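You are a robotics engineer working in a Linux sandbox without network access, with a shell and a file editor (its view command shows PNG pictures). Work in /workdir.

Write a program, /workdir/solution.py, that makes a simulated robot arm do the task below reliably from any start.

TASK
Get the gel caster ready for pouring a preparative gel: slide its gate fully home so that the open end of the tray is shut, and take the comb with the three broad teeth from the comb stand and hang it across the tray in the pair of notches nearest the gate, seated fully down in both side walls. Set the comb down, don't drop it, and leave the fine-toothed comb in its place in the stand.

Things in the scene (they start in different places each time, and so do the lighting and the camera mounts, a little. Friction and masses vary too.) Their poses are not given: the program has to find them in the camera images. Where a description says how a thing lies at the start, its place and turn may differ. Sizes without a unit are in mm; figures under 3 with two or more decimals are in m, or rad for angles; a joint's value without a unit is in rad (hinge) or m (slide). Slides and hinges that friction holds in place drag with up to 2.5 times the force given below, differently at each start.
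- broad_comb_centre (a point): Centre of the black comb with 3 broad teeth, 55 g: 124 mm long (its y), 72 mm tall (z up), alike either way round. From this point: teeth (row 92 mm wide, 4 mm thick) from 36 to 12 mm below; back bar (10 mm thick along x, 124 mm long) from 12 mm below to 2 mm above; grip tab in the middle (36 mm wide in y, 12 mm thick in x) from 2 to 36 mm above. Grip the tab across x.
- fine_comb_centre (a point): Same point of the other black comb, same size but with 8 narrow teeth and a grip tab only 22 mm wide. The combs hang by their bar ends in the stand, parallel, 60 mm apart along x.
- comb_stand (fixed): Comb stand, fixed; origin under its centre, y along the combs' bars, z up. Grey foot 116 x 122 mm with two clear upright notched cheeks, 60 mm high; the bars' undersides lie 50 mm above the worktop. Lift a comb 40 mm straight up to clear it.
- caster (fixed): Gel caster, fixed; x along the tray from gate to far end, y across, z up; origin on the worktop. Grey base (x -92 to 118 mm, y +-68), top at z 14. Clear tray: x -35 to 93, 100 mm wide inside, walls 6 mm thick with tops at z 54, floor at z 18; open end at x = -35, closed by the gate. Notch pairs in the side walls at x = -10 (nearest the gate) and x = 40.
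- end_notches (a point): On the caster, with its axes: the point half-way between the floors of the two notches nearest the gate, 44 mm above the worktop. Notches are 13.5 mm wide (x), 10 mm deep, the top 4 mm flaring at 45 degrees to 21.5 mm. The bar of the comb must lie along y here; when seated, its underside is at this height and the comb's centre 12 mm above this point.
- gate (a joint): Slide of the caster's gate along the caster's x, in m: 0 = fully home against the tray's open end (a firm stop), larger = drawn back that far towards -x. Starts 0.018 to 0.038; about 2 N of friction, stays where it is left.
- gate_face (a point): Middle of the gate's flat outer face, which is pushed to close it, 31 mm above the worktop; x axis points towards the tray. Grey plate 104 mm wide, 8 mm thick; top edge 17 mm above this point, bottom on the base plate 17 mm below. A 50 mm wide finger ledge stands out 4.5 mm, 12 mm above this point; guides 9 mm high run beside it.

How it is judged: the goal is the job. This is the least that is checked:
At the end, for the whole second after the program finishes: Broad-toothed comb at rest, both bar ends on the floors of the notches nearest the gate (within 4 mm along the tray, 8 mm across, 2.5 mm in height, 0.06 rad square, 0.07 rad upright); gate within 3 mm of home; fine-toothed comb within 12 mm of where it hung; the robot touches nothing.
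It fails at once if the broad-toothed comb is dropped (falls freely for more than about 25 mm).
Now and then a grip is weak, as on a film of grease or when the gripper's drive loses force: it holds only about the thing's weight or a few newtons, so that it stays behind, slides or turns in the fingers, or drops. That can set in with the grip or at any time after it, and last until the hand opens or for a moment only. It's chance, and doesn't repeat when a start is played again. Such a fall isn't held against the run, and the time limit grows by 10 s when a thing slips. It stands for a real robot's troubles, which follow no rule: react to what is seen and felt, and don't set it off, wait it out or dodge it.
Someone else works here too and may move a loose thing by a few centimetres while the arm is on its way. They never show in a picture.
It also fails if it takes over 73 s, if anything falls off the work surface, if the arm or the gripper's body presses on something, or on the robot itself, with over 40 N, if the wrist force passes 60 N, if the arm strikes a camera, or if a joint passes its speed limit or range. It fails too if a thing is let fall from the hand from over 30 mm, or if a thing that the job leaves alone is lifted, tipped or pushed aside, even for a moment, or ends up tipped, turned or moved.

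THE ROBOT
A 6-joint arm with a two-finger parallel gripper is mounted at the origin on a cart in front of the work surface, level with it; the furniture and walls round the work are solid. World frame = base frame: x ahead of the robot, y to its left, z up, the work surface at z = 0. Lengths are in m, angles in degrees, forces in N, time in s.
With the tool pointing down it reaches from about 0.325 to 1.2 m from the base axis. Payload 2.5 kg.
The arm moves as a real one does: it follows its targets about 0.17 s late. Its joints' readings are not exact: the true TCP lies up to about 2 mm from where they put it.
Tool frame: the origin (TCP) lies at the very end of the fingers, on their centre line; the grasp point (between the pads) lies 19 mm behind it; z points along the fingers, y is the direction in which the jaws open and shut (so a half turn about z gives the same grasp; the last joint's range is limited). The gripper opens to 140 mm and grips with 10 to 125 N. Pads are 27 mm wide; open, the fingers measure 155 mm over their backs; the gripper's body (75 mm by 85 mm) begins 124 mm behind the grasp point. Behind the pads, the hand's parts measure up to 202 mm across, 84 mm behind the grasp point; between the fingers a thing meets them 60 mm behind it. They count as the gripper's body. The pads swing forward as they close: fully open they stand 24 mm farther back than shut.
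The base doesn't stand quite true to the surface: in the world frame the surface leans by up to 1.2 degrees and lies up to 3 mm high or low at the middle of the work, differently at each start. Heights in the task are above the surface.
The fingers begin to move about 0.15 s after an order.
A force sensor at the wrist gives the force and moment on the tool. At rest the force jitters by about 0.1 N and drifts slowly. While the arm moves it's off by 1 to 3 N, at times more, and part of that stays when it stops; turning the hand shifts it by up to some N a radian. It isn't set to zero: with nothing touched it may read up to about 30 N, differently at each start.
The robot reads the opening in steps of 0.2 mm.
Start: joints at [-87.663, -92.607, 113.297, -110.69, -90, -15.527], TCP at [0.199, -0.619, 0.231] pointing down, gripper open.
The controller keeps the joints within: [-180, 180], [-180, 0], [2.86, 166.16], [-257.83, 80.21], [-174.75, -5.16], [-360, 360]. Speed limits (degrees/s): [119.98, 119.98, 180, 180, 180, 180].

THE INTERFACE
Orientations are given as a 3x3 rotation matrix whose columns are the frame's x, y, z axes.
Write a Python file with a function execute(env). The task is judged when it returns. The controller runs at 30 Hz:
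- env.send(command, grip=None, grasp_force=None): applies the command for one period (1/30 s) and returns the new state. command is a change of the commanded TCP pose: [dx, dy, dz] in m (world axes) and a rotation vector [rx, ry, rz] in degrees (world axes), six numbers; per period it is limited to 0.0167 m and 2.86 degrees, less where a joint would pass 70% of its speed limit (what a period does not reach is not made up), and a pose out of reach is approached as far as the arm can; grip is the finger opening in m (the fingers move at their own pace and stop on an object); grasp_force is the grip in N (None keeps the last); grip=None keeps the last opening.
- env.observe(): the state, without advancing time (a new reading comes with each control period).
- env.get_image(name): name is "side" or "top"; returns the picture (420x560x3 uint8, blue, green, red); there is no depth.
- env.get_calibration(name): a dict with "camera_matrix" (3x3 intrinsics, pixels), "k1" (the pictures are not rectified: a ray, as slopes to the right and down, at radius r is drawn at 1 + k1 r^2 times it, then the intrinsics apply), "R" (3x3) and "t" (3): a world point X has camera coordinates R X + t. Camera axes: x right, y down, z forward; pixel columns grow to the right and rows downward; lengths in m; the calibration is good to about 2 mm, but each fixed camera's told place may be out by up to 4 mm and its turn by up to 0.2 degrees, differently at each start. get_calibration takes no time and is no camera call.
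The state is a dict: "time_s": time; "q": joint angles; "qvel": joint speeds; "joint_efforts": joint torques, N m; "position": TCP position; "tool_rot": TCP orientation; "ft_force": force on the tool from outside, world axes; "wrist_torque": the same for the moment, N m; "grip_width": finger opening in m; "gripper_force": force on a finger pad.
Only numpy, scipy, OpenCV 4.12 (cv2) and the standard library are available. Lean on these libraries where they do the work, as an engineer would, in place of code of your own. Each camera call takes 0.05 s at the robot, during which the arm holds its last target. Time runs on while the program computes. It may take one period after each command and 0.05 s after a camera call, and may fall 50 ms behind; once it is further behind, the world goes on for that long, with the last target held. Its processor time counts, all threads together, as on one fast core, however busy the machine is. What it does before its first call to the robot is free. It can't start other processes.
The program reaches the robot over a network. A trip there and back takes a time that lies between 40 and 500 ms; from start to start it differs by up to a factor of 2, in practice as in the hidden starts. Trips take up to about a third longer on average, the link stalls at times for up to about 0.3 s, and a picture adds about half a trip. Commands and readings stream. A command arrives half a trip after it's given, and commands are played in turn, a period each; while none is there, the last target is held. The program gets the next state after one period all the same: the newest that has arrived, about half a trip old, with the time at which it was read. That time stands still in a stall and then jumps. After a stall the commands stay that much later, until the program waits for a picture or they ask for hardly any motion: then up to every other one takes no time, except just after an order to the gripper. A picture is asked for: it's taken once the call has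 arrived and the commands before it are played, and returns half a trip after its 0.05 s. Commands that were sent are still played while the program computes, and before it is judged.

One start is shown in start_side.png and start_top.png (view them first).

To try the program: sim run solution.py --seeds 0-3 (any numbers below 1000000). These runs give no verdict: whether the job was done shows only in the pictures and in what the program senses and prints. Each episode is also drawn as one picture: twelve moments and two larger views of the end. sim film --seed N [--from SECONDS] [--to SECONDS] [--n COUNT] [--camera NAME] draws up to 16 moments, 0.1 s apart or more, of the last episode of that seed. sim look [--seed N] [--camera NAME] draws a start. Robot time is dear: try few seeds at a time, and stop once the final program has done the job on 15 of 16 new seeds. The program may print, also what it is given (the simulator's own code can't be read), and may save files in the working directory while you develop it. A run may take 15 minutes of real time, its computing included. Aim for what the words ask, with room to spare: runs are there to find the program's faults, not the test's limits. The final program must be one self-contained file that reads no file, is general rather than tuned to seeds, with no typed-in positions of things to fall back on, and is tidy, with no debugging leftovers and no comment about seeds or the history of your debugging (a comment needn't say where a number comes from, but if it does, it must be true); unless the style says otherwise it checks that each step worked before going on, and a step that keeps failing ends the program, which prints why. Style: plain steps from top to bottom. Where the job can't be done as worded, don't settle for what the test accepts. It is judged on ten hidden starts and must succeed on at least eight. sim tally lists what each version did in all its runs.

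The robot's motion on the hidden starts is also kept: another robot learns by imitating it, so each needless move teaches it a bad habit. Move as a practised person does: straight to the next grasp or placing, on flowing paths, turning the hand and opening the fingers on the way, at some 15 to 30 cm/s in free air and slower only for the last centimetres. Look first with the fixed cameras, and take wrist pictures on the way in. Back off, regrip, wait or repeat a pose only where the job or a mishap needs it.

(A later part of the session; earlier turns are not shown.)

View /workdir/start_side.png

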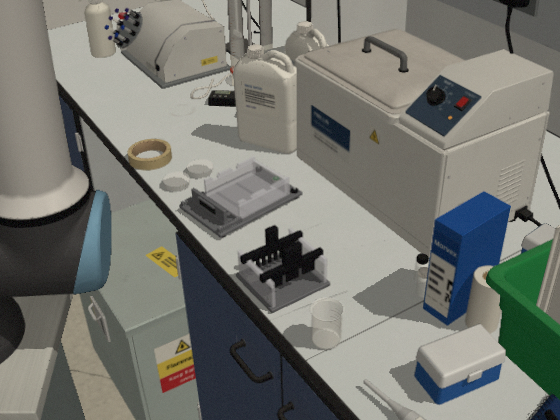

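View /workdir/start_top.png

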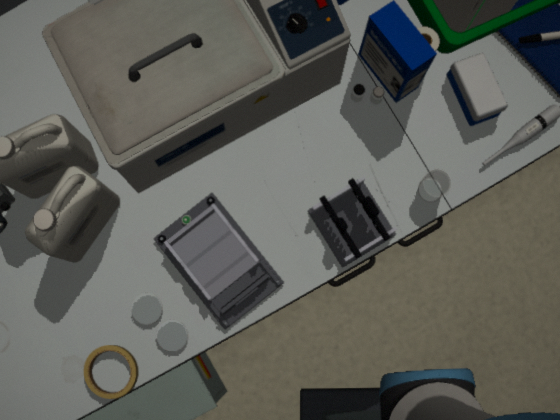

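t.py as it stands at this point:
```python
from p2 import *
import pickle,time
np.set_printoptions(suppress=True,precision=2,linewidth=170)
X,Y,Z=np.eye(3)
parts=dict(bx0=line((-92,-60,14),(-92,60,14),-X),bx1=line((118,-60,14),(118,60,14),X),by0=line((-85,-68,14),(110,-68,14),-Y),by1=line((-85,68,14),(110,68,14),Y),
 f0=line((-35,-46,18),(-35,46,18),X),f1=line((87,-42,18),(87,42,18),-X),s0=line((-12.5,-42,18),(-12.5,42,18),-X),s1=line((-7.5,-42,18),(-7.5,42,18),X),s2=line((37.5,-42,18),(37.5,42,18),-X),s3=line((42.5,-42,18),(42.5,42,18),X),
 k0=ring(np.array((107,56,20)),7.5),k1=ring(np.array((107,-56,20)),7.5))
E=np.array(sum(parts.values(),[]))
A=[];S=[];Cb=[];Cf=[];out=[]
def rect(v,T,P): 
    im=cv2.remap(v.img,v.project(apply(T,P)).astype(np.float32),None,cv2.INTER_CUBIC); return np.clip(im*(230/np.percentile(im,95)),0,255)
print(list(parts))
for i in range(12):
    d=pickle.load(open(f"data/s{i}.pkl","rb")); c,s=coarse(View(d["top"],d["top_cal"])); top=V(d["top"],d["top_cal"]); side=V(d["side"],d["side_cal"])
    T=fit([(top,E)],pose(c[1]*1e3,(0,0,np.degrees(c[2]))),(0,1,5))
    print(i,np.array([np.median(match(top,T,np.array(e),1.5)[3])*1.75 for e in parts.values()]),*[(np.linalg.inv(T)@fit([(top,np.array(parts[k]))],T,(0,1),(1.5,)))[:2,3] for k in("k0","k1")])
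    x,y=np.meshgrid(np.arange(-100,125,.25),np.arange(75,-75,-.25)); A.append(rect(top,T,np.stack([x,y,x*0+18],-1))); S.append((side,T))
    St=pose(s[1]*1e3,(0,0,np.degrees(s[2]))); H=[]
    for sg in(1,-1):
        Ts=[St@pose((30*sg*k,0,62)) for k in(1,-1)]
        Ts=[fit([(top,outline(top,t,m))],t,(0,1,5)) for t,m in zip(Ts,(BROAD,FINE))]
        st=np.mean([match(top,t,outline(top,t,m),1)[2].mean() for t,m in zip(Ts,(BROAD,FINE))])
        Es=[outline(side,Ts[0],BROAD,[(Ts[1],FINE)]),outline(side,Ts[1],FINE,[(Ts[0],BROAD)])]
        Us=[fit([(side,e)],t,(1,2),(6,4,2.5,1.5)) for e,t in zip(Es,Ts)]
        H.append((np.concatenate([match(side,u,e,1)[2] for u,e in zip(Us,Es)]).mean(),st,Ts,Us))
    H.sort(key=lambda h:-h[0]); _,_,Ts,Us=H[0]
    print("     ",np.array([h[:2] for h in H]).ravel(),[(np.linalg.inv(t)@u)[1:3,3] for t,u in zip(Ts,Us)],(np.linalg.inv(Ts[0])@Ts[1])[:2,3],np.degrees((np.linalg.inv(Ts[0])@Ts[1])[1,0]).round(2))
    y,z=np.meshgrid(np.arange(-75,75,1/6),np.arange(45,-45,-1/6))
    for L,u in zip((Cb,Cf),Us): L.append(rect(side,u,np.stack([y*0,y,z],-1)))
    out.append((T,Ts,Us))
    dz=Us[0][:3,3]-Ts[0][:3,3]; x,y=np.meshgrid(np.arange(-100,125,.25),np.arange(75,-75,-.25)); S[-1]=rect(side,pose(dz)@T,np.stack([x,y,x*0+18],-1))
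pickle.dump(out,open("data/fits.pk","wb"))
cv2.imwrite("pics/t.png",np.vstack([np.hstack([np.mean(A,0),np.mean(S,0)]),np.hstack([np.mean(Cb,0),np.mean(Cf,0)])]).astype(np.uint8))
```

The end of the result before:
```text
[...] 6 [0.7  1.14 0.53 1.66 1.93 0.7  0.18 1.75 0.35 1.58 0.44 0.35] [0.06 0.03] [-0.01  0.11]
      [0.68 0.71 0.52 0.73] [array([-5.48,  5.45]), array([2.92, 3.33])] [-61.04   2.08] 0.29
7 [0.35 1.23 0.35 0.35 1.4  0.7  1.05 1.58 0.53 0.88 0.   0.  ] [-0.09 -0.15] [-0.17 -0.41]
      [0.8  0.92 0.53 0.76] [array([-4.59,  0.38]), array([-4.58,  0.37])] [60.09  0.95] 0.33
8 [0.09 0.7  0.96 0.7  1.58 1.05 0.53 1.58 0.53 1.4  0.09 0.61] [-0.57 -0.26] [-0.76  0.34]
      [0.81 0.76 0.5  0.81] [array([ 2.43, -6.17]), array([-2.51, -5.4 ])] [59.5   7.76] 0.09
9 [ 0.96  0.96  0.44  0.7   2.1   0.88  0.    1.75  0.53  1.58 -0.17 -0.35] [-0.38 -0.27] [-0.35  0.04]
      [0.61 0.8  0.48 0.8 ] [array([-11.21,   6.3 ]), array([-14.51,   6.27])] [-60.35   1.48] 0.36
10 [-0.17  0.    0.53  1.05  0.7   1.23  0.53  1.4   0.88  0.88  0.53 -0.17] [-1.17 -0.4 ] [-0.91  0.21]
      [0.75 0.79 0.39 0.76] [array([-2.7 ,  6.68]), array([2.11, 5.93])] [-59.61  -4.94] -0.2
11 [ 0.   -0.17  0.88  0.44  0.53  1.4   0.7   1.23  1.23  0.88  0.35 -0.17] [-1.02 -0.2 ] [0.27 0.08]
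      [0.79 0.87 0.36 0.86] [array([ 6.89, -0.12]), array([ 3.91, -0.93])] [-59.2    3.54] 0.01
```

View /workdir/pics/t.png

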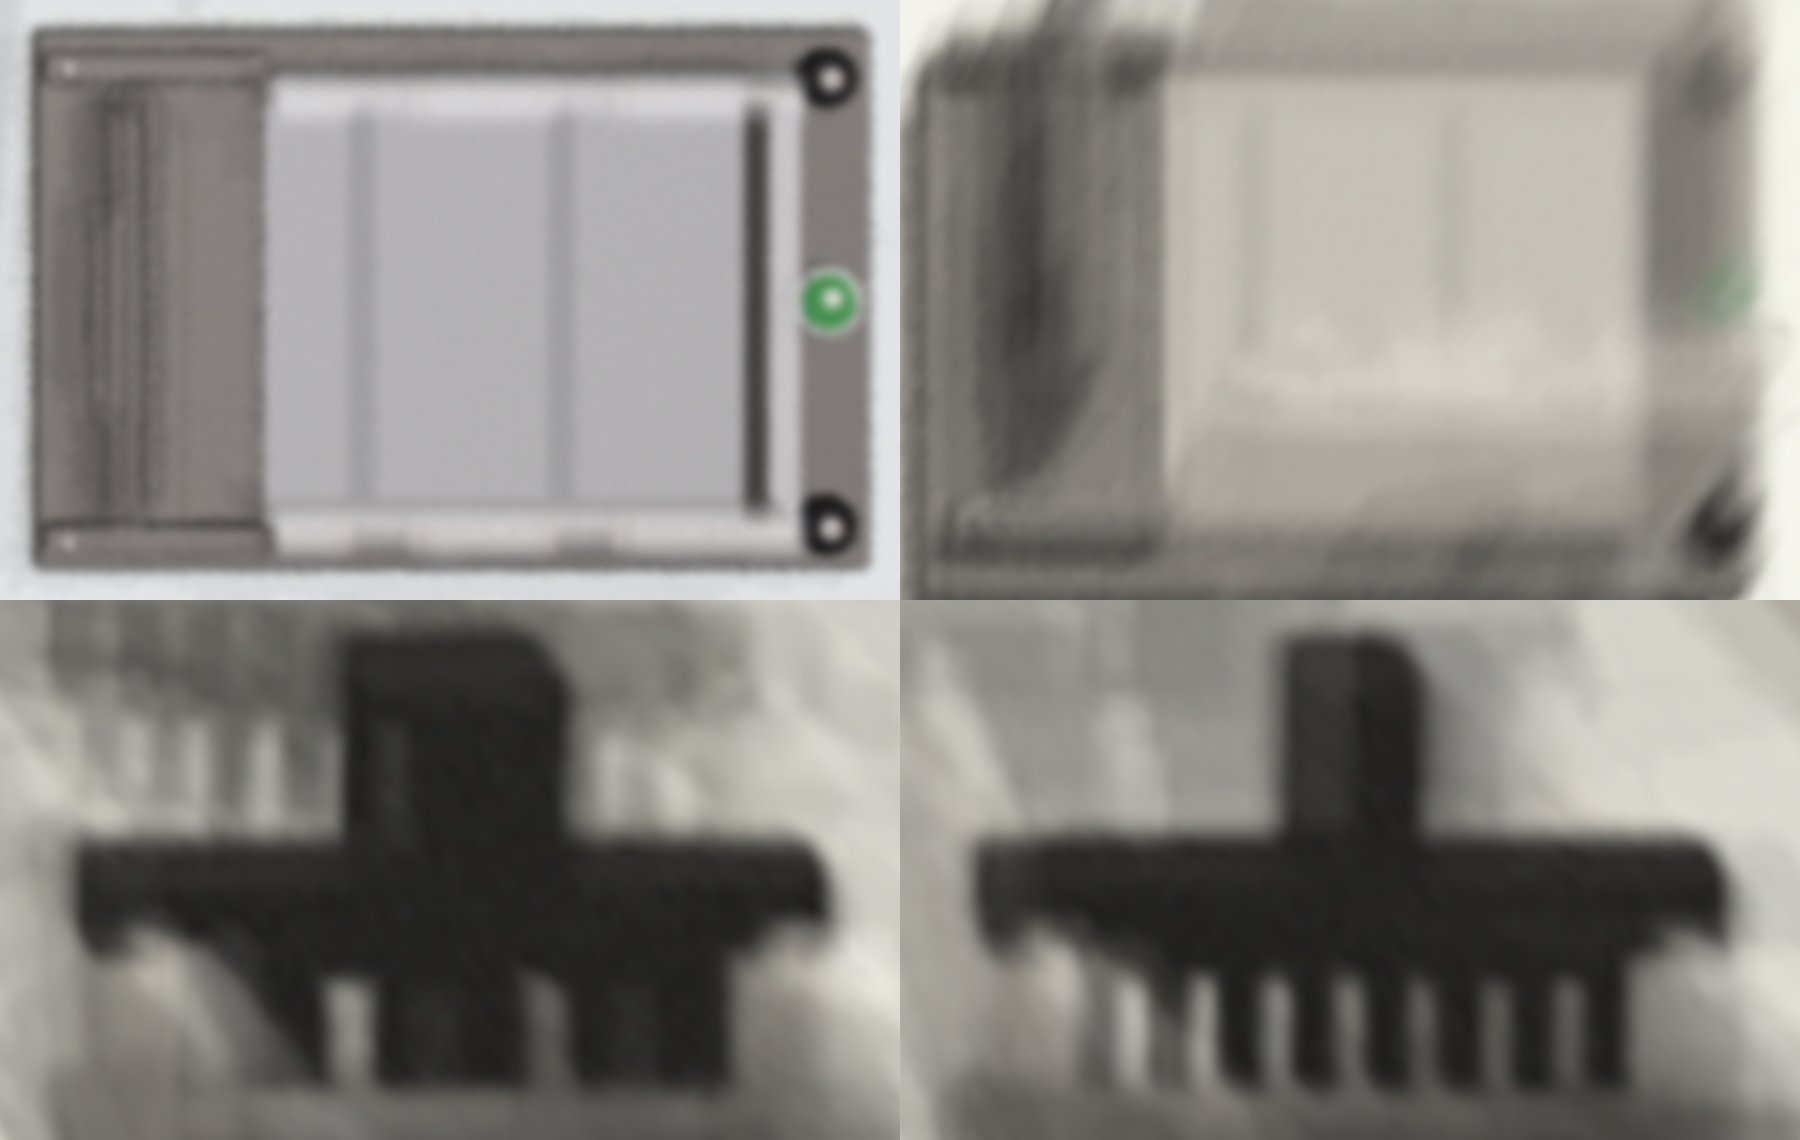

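```bash
cd /workdir; cat > head.py <<'E'
"""Shut the gel caster's gate and hang the broad-toothed comb in the notches next to it.

Lengths are in mm, angles in degrees, forces in N. Poses are 4x4 matrices.
"""
from itertools import product

import cv2
import numpy as np
from scipy.ndimage import convolve1d
from scipy.optimize import least_squares
from scipy.spatial.transform import Rotation

X, Y, Z = np.eye(3)
inv, norm = np.linalg.inv, np.linalg.norm


class Failure(Exception):
    """A step could not be done."""


# ---------------------------------------------------------------- geometry

def pose(place=(0, 0, 0), turn=(0, 0, 0)):
    T = np.eye(4)
    T[:3, :3] = cv2.Rodrigues(np.radians(turn))[0]
    T[:3, 3] = place
    return T


def apply(T, points):
    return np.asarray(points) @ T[:3, :3].T + T[:3, 3]


def turn_of(T):
    return Rotation.from_matrix(T[:3, :3]).as_rotvec(degrees=True)


def unit(v):
    return v / norm(v, axis=-1, keepdims=True)


# ---------------------------------------------------------------- shapes
# A box is (low corner, high corner). An edge sample is (point, direction, way to the brighter side).

def comb_boxes(tab, teeth, tooth):
    return np.array([[(-5, -62, -12), (5, 62, 2)], [(-6, -tab / 2, 2), (6, tab / 2, 36)],
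                     [(-2, -46, -18), (2, 46, -12)]]
                    + [[(-2, y, -36), (2, y + tooth, -18)] for y in np.linspace(-46, 46 - tooth, teeth)])


def line(a, b, bright, spacing=3):
    along = np.subtract(b, a)
    count = max(1, round(norm(along) / spacing))
    edges = np.empty((count, 3, 3))
    edges[:, 0] = a + np.outer((np.arange(count) + 0.5) / count, along)
    edges[:, 1:] = unit(along), bright
    return edges


def ring(centre, radius, count=24):
    a = np.linspace(0, 2 * np.pi, count, endpoint=False)
    out = np.c_[np.cos(a), np.sin(a), 0 * a]
    return np.stack([centre + radius * out, np.cross(Z, out), out], 1)


BROAD, FINE = comb_boxes(36, 3, 25), comb_boxes(22, 8, 6)
CASTER_EDGES = np.concatenate(
    [line((x, -60, 14), (x, 60, 14), np.sign(x) * X) for x in (-92, 118)]         # base
    + [line((-85, y, 14), (110, y, 14), np.sign(y) * Y) for y in (-68, 68)]
    + [line((x, -42, 18), (x, 42, 18), way * X)                                   # tray floor and its stripes
       for x, way in ((-35, 1), (-13, -1), (-7, 1), (37, -1), (43, 1), (85.5, -1))]
    + [ring((106.5, y, 20), 7.5) for y in (-56, 56)])                             # levelling knobs
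TRAY_SIDE_EDGES = np.concatenate([line((-30, y, 16), (80, y, 16), -np.sign(y) * Y, 2) for y in (-56, 56)])
# Plans for the coarse search: rectangles (x0, x1, y0, y1, brightness), painted in turn.
CASTER_PLAN = [(-101, 127, -78, 78, 1), (-92, 118, -68, 68, 0.4), (-35, 93, -56, 56, 0.85),
               (101, 113, -62, -50, -0.8), (101, 113, 50, 62, -0.8)]
STAND_PLAN = [(-66, 66, -69, 69, 1), (-58, 58, -61, 61, 0.5), (-35, -25, -62, 62, -0.8), (25, 35, -62, 62, -0.8)]


def finger_boxes(opening):
    """The two fingertips in the tool frame; they stand farther back the wider they are open."""
    half, tip = opening / 2, -24 * (opening / 140) ** 2.5
    return np.array([[(-13.5, y, tip - 30), (13.5, y + 8, tip)] for y in (half, -half - 8)])


# ---------------------------------------------------------------- seeing

class Camera:
    def __init__(self, env, name):
        self.env, self.name = env, name
        told = env.get_calibration(name)
        self.K, self.k1, self.R = told["camera_matrix"], told["k1"], told["R"]
        self.eye = -self.R.T @ told["t"] * 1000

    def look(self):
        self.picture = self.env.get_image(self.name).astype(np.float32)
        self.grey = cv2.cvtColor(self.picture, cv2.COLOR_BGR2GRAY)

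    def project(self, points):
        c = (points - self.eye) @ self.R.T
        ray = c[..., :2] / c[..., 2:]
        ray *= 1 + self.k1 * (ray ** 2).sum(-1, keepdims=True)
        return ray * np.diag(self.K)[:2] + self.K[:2, 2]

    def sample(self, pixels):
        return cv2.remap(self.grey, pixels.astype(np.float32), None, cv2.INTER_CUBIC,
                         borderMode=cv2.BORDER_REPLICATE)

    def step(self, pixels, normals):
        """Rise in brightness along the normals, and how much it looks like an edge (-1 to 1)."""
        dark, bright = self.sample(pixels - 0.8 * normals), self.sample(pixels + 0.8 * normals)
        return bright - dark, np.tanh(6 * (bright - dark) / (abs(bright + dark) + 20))

    def search(self, plan, height, turns, cell=3, size=260):
        """Best match of a plan anywhere on a level plane: (correlation, pose on the worktop)."""
        x0, x1, y0, y1, _ = plan[0]
        template = np.zeros((y1 - y0, x1 - x0), np.float32)
        for a, b, c, d, shade in plan:
            template[c - y0:d - y0, a - x0:b - x0] = shade
        template = cv2.resize(template, None, fx=1 / cell, fy=1 / cell, interpolation=cv2.INTER_AREA)
        middle = self.eye + self.R[2] * (height - self.eye[2]) / self.R[2, 2]
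        ticks = (np.arange(size) - size / 2) * cell
        plane = np.log(abs(self.sample(self.project(middle + ticks[:, None] * X + ticks[:, None, None] * Y))) + 10)
        found = []
        for turn in turns:
            turned = cv2.warpAffine(plane, cv2.getRotationMatrix2D((size / 2, size / 2), turn, 1), (size, size),
                                    borderMode=cv2.BORDER_REPLICATE)
            _, score, _, (i, j) = cv2.minMaxLoc(cv2.matchTemplate(turned, template, cv2.TM_CCOEFF_NORMED))
            origin = ticks[i] - x0 - cell / 2, ticks[j] - y0 - cell / 2, -height
            found.append((score, pose(middle, turn * Z) @ pose(origin)))
        return max(found, key=lambda f: f[0])

    def covered(self, points, T, boxes):
        """Which of the points lie on a line of sight through the boxes at T."""
        eye = apply(inv(T), self.eye)
        t = (boxes - eye) / (apply(inv(T), points) - eye)[:, None, None]
        return (t.min(2).max(2) < t.max(2).min(2)).any(1)

    def outline(self, T, boxes, others=()):
        """Edge samples round the silhouette of dark boxes, save where other (pose, boxes) overlap it."""
        eye, edges = apply(inv(T), self.eye), []
        for box in boxes:
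            seen = np.array([eye < box[0], eye > box[1]])
            for (u, v), i, j in product(((0, 1), (1, 2), (2, 0)), (0, 1), (0, 1)):
                if seen[i, u] != seen[j, v]:
                    ends = box.copy()
                    ends[:, u], ends[:, v] = box[i, u], box[j, v]
                    edges.append(line(*ends, ends.sum(0) - box.sum(0)))
        edges = np.concatenate(edges)
        out = unit(np.cross(edges[:, 1], edges[:, 0] - eye))
        edges[:, 2] = out * np.sign((out * edges[:, 2]).sum(1, keepdims=True))
        outside = apply(T, edges[:, 0] + 2.5 * edges[:, 2])
        return edges[~np.any([self.covered(outside, *thing) for thing in [(T, boxes), *others]], 0)]

    def draw(self, T, edges):
        """Pixels of the edge samples, and their normals towards the brighter side."""
        pixels = self.project(apply(T, edges[:, 0]))
        along, bright = (self.project(apply(T, edges[:, 0] + edges[:, k])) - pixels for k in (1, 2))
        normals = unit(along[:, ::-1] * (1, -1))
        return pixels, normals * np.sign((normals * bright).sum(1, keepdims=True))

    def snap(self, T, edges, reach):
        """Slide edges over the picture by up to `reach` pixels to where they agree best: (agreement, pose)."""
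        pixels, normals = self.draw(T, edges)
        shifts = np.array(list(product(range(-reach, reach + 1), repeat=2)))
        scores = self.step(pixels + shifts[:, None], normals)[1].mean(1)
        scale = (T[:3, 3] - self.eye) @ self.R[2] / self.K[0, 0]
        return scores.max(), pose(scale * shifts[scores.argmax()] @ self.R[:2]) @ T

    def agreement(self, T, edges):
        return self.snap(T, edges, 0)[0]

    def match(self, T, edges, reach=1.5):
        """Pair each edge sample with an edge of the picture nearby; gives the misfits as a function of pose."""
        pixels, normals = self.draw(T, edges)
        offsets = np.arange(-reach, reach + 0.05, 0.1)[:, None]
        rise, strength = self.step(pixels + offsets[:, None] * normals, normals)
        strength = np.maximum(strength, 0) * np.pad((rise[1:-1] >= rise[:-2]) & (rise[1:-1] > rise[2:]),
                                                    ((1, 1), (0, 0)))
        best = (strength * np.exp(-0.5 * (offsets / reach) ** 2)).argmax(0)
        found, weights = pixels + offsets[best] * normals, np.sqrt(strength[best, np.arange(len(best))])
        return lambda U: ((self.project(apply(U, edges[:, 0])) - found) * normals).sum(1) * weights

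    def fit(self, T, edges, free):
        for reach in (2.5, 1.5):
            T = solve(T, [self.match(T, edges, reach)], free)
        return T


def solve(T, matches, free):
    """The pose near T that suits the matches best. `free` names its own axes: x y z to slide, X Y Z to turn."""
    axes = np.eye(6)[["xyzXYZ".index(name) for name in free]]

    def moved(amounts):
        return T @ pose(*(amounts @ axes).reshape(2, 3))

    def misfits(amounts):
        U = moved(amounts)
        return np.concatenate([match(U) for match in matches] + [0.05 * amounts])

    rough = least_squares(misfits, np.zeros(len(free)), method="lm", ftol=1e-2).x
    return moved(least_squares(misfits, rough, loss="cauchy", f_scale=0.4, ftol=1e-3).x)


def find_caster(top, side):
    """The caster's pose as the top camera has it, and its edges matched in both pictures."""
    score, T = top.search(CASTER_PLAN, 16, range(0, 360, 4))
    T = top.fit(top.fit(T, CASTER_EDGES, "xyZ"), CASTER_EDGES, "xyZ")
    if score < 0.4 or top.agreement(T, CASTER_EDGES) < 0.25:
        raise Failure("the caster is not to be seen")
    edges = np.concatenate([CASTER_EDGES, TRAY_SIDE_EDGES])
    from_side = side.fit(side.snap(T, edges, 10)[1], edges, "xyz")
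    return T, [top.match(T, CASTER_EDGES), side.match(from_side, edges)]


def find_combs(top, side):
    """For the broad and the fine comb: its pose as the top camera has it, and its matched edges."""
    score, stand = top.search(STAND_PLAN, 60, range(0, 180, 4))
    if score < 0.4:
        raise Failure("the comb stand is not to be seen")
    readings = []
    for x in (-30, 30):
        places = [stand @ pose((x, 0, 62)), stand @ pose((-x, 0, 62))]
        combs, scores = [], []
        for T, boxes, other in ((places[0], BROAD, (places[1], FINE)), (places[1], FINE, (places[0], BROAD))):
            above, beside = top.outline(T, boxes), side.outline(T, boxes, [other])
            T = top.fit(top.snap(T, above, 3)[1], above, "xyZ")
            from_side = side.fit(side.snap(T, beside, 10)[1], beside, "yz")
            combs.append((T, [top.match(T, above), side.match(from_side, beside)]))
            scores += [top.agreement(T, above), side.agreement(from_side, beside)]
        readings.append((np.mean(scores), combs))
    (worse, _), (better, combs) = sorted(readings, key=lambda r: r[0])
    print("ident", round(better, 2), round(worse, 2))  #DBG
    if better < 0.35 or better - worse < 0.02:
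        raise Failure("the two combs cannot be told apart")
    return combs

E
cat > t.py <<'E'
from head import *
import pickle,time,glob
np.set_printoptions(suppress=True,precision=2,linewidth=170)
class Env:
    def __init__(s,d): s.d=d
    def get_image(s,n): return s.d[n]
    def get_calibration(s,n): return s.d[n+"_cal"]
def cams(d):
    e=Env(d); a,b=Camera(e,"top"),Camera(e,"side"); a.look(); b.look(); return a,b
def show(cam,items,c,size=(150,110),k=3):
    u=np.round(cam.project(c))-.5; im=cv2.resize(cv2.getRectSubPix(cam.picture,size,tuple(u)),None,fx=k,fy=k,interpolation=cv2.INTER_CUBIC); im=(255*(im.clip(0,255)/255)**.7).astype(np.uint8)
    for T,E in items:
        for p in cam.draw(T,E)[0]: cv2.circle(im,tuple(np.round((p-u)*k+(np.array(size)*k-1)/2).astype(int)),1,(0,0,255),-1)
    return im
if __name__=="__main__":
  ims=[]
  for i in range(12):
    top,side=cams(pickle.load(open(f"data/s{i}.pkl","rb"))); t=time.process_time()
    c=find_caster(top,side); b,f=find_combs(top,side); t1=time.process_time()
    C,B,F=[solve(*o,"xyzZ") for o in(c,b,f)]
    print(i,C[:3,3],turn_of(C)[2].round(1),turn_of(inv(c[0])@C)[2].round(2),B[:3,3],(inv(B)@F)[:3,3],turn_of(inv(B)@F)[2].round(2),round(top.agreement(c[0],CASTER_EDGES),2),round(t1-t,2),round(time.process_time()-t1,3))
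    C,B,F=[solve(T,o[1][1:],"xyz") for T,o in zip((C,B,F),(c,b,f))]
    ims+=[show(side,[(C,CASTER_EDGES),(C,TRAY_SIDE_EDGES)],apply(C,(13,0,20))),show(side,[(B,side.outline(B,BROAD,[(F,FINE)]))],B[:3,3])]
  cv2.imwrite("pics/t.png",np.vstack([np.hstack(ims[i:i+4]) for i in range(0,24,4)]))
  for f in sorted(glob.glob("data/ex_*")):
    D=pickle.load(open(f,"rb"))
    for s,a,b in D["shots"]:
        top,side=cams(dict(top=a,side=b,top_cal=D["cal"]["top"],side_cal=D["cal"]["side"]))
        T=np.eye(4);T[:3,:3]=s["tool_rot"];T[:3,3]=s["position"]*1e3
        top.grey=np.maximum(top.picture[...,0]-top.picture[...,2],0); E=ring((0,0,-425),46,90)
        U=top.snap(T,E,10)[1]
        for _ in range(3): U=solve(U,[top.match(U,E,5)],"xyz")
        U=top.fit(U,E,"xyz"); cc=apply(U,(0,0,-425)); d=cc-top.eye
        E2=side.outline(T,finger_boxes(s["grip_width"]*1e3)); E2=E2[E2[:,0,2]>-28]; W=side.fit(side.snap(T,E2,7)[1],E2,"xyz")
        print(T[:3,3],top.eye,d/-d[2]*1000,round(46/-d[2]*1000,2),top.agreement(U,E).round(2),(W-T)[:3,3],side.agreement(W,E2).round(2))
E
python3 t.py
```

View /workdir/pics/t.png

```text
ident 0.89 0.62
0 [564.53 138.74   5.27] 23.5 -0.02 [512.5  362.91  66.42] [-58.15   0.59   1.13] -0.32 0.71 0.69 0.033
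ident 0.88 0.61
1 [481.3  281.43  -6.34] 39.7 -0.0 [614.1   48.02  51.86] [61.28 -1.54 -0.1 ] 0.02 0.71 0.6 0.029
ident 0.82 0.65
2 [539.55 226.34   2.84] 24.9 0.02 [492.22 349.02  67.79] [59.73 -0.97 -0.71] 0.32 0.64 0.7 0.029
ident 0.83 0.68
3 [454.44 331.17  -3.85] 33.6 -0.02 [514.37 199.87  54.54] [-61.7    0.82   3.44] -0.06 0.67 0.69 0.022
ident 0.86 0.62
4 [570.57 136.78   0.61] 24.6 -0.09 [516.21 296.56  63.39] [60.12  0.69 -1.01] 0.26 0.69 0.62 0.023
ident 0.84 0.66
5 [480.97 332.53   5.17] 28.2 -0.03 [561.69 199.14  61.29] [-59.78  -0.32  -0.27] 0.16 0.65 0.65 0.019
ident 0.83 0.63
6 [575.56 135.12   4.66] 29.8 0.01 [517.88 274.49  67.47] [61.15  3.23 -1.67] -0.01 0.58 0.62 0.026
ident 0.79 0.56
7 [518.92 263.59   4.87] 27.3 -0.02 [586.66 126.96  62.32] [-59.75  -0.6   -0.31] 0.79 0.68 0.66 0.032
ident 0.86 0.68
8 [585.66  96.05  -5.23] 36.8 -0.09 [527.29 314.52  56.01] [-59.44  -3.09   0.94] 0.27 0.58 0.7 0.033
ident 0.81 0.65
9 [440.15 340.45  -8.86] 36.4 -0.28 [600.95 130.02  66.75] [60.16  3.4   0.39] 0.24 0.62 0.79 0.044
ident 0.77 0.55
10 [590.64 138.47   2.74] 25.8 0.02 [501.75 232.72  68.27] [59.11  0.41  0.06] -0.15 0.7 0.74 0.03
ident 0.86 0.64
11 [550.15 147.17   1.02] 24.0 -0.04 [445.72 280.65  62.11] [59.24 -0.67 -0.95] -0.07 0.75 0.73 0.038
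[361.21 271.76 120.03] [ 295.51  235.02 1377.4 ] [   99.01    66.85 -1000.  ] 57.3 -0.05 [ -0.97  29.83 -20.98] 0.92
[361.21 271.78  30.02] [ 295.51  235.02 1377.4 ] [   91.53    58.98 -1000.  ] 49.87 -0.05 [ -0.98  30.22 -23.72] 0.85
[402.62 298.81  29.7 ] [ 295.51  235.02 1377.4 ] [  133.32    51.2  -1000.  ] 50.49 -0.06 [  0.74  21.98 -17.52] 0.82
[546.81 149.86 110.  ] [ 295.51  235.02 1377.4 ] [  316.18  -104.04 -1000.  ] 52.02 0.05 [  4.27  42.91 -32.89] 0.67
[443.36 325.14 104.97] [ 295.51  235.02 1377.4 ] [  195.71   124.63 -1000.  ] 53.61 -0.05 [  0.03  66.45 -42.97] 0.9
[468.77  93.75 120.02] [ 321.15  246.31 1367.75] [  199.69  -208.41 -1000.  ] 55.57 -0.03 [ -2.75  38.67 -26.1 ] 0.84
[468.78  93.77  30.01] [ 321.15  246.31 1367.75] [  173.6   -188.29 -1000.  ] 50.22 -0.04 [ -2.4   29.13 -21.23] 0.81
[507.83 110.95  29.89] [ 321.15  246.31 1367.75] [  184.52  -166.13 -1000.  ] 48.91 -0.01 [ -1.14  18.81 -12.15] 0.77
[527.95 305.11 109.99] [ 321.15  246.31 1367.75] [  272.16    51.86 -1000.  ] 55.19 -0.03 [-0.61 37.08 -6.49] 0.43
[558.28 133.63 104.97] [ 321.15  246.31 1367.75] [  261.24  -152.45 -1000.  ] 53.54 -0.05 [  1.94  59.77 -40.75] 0.9
```

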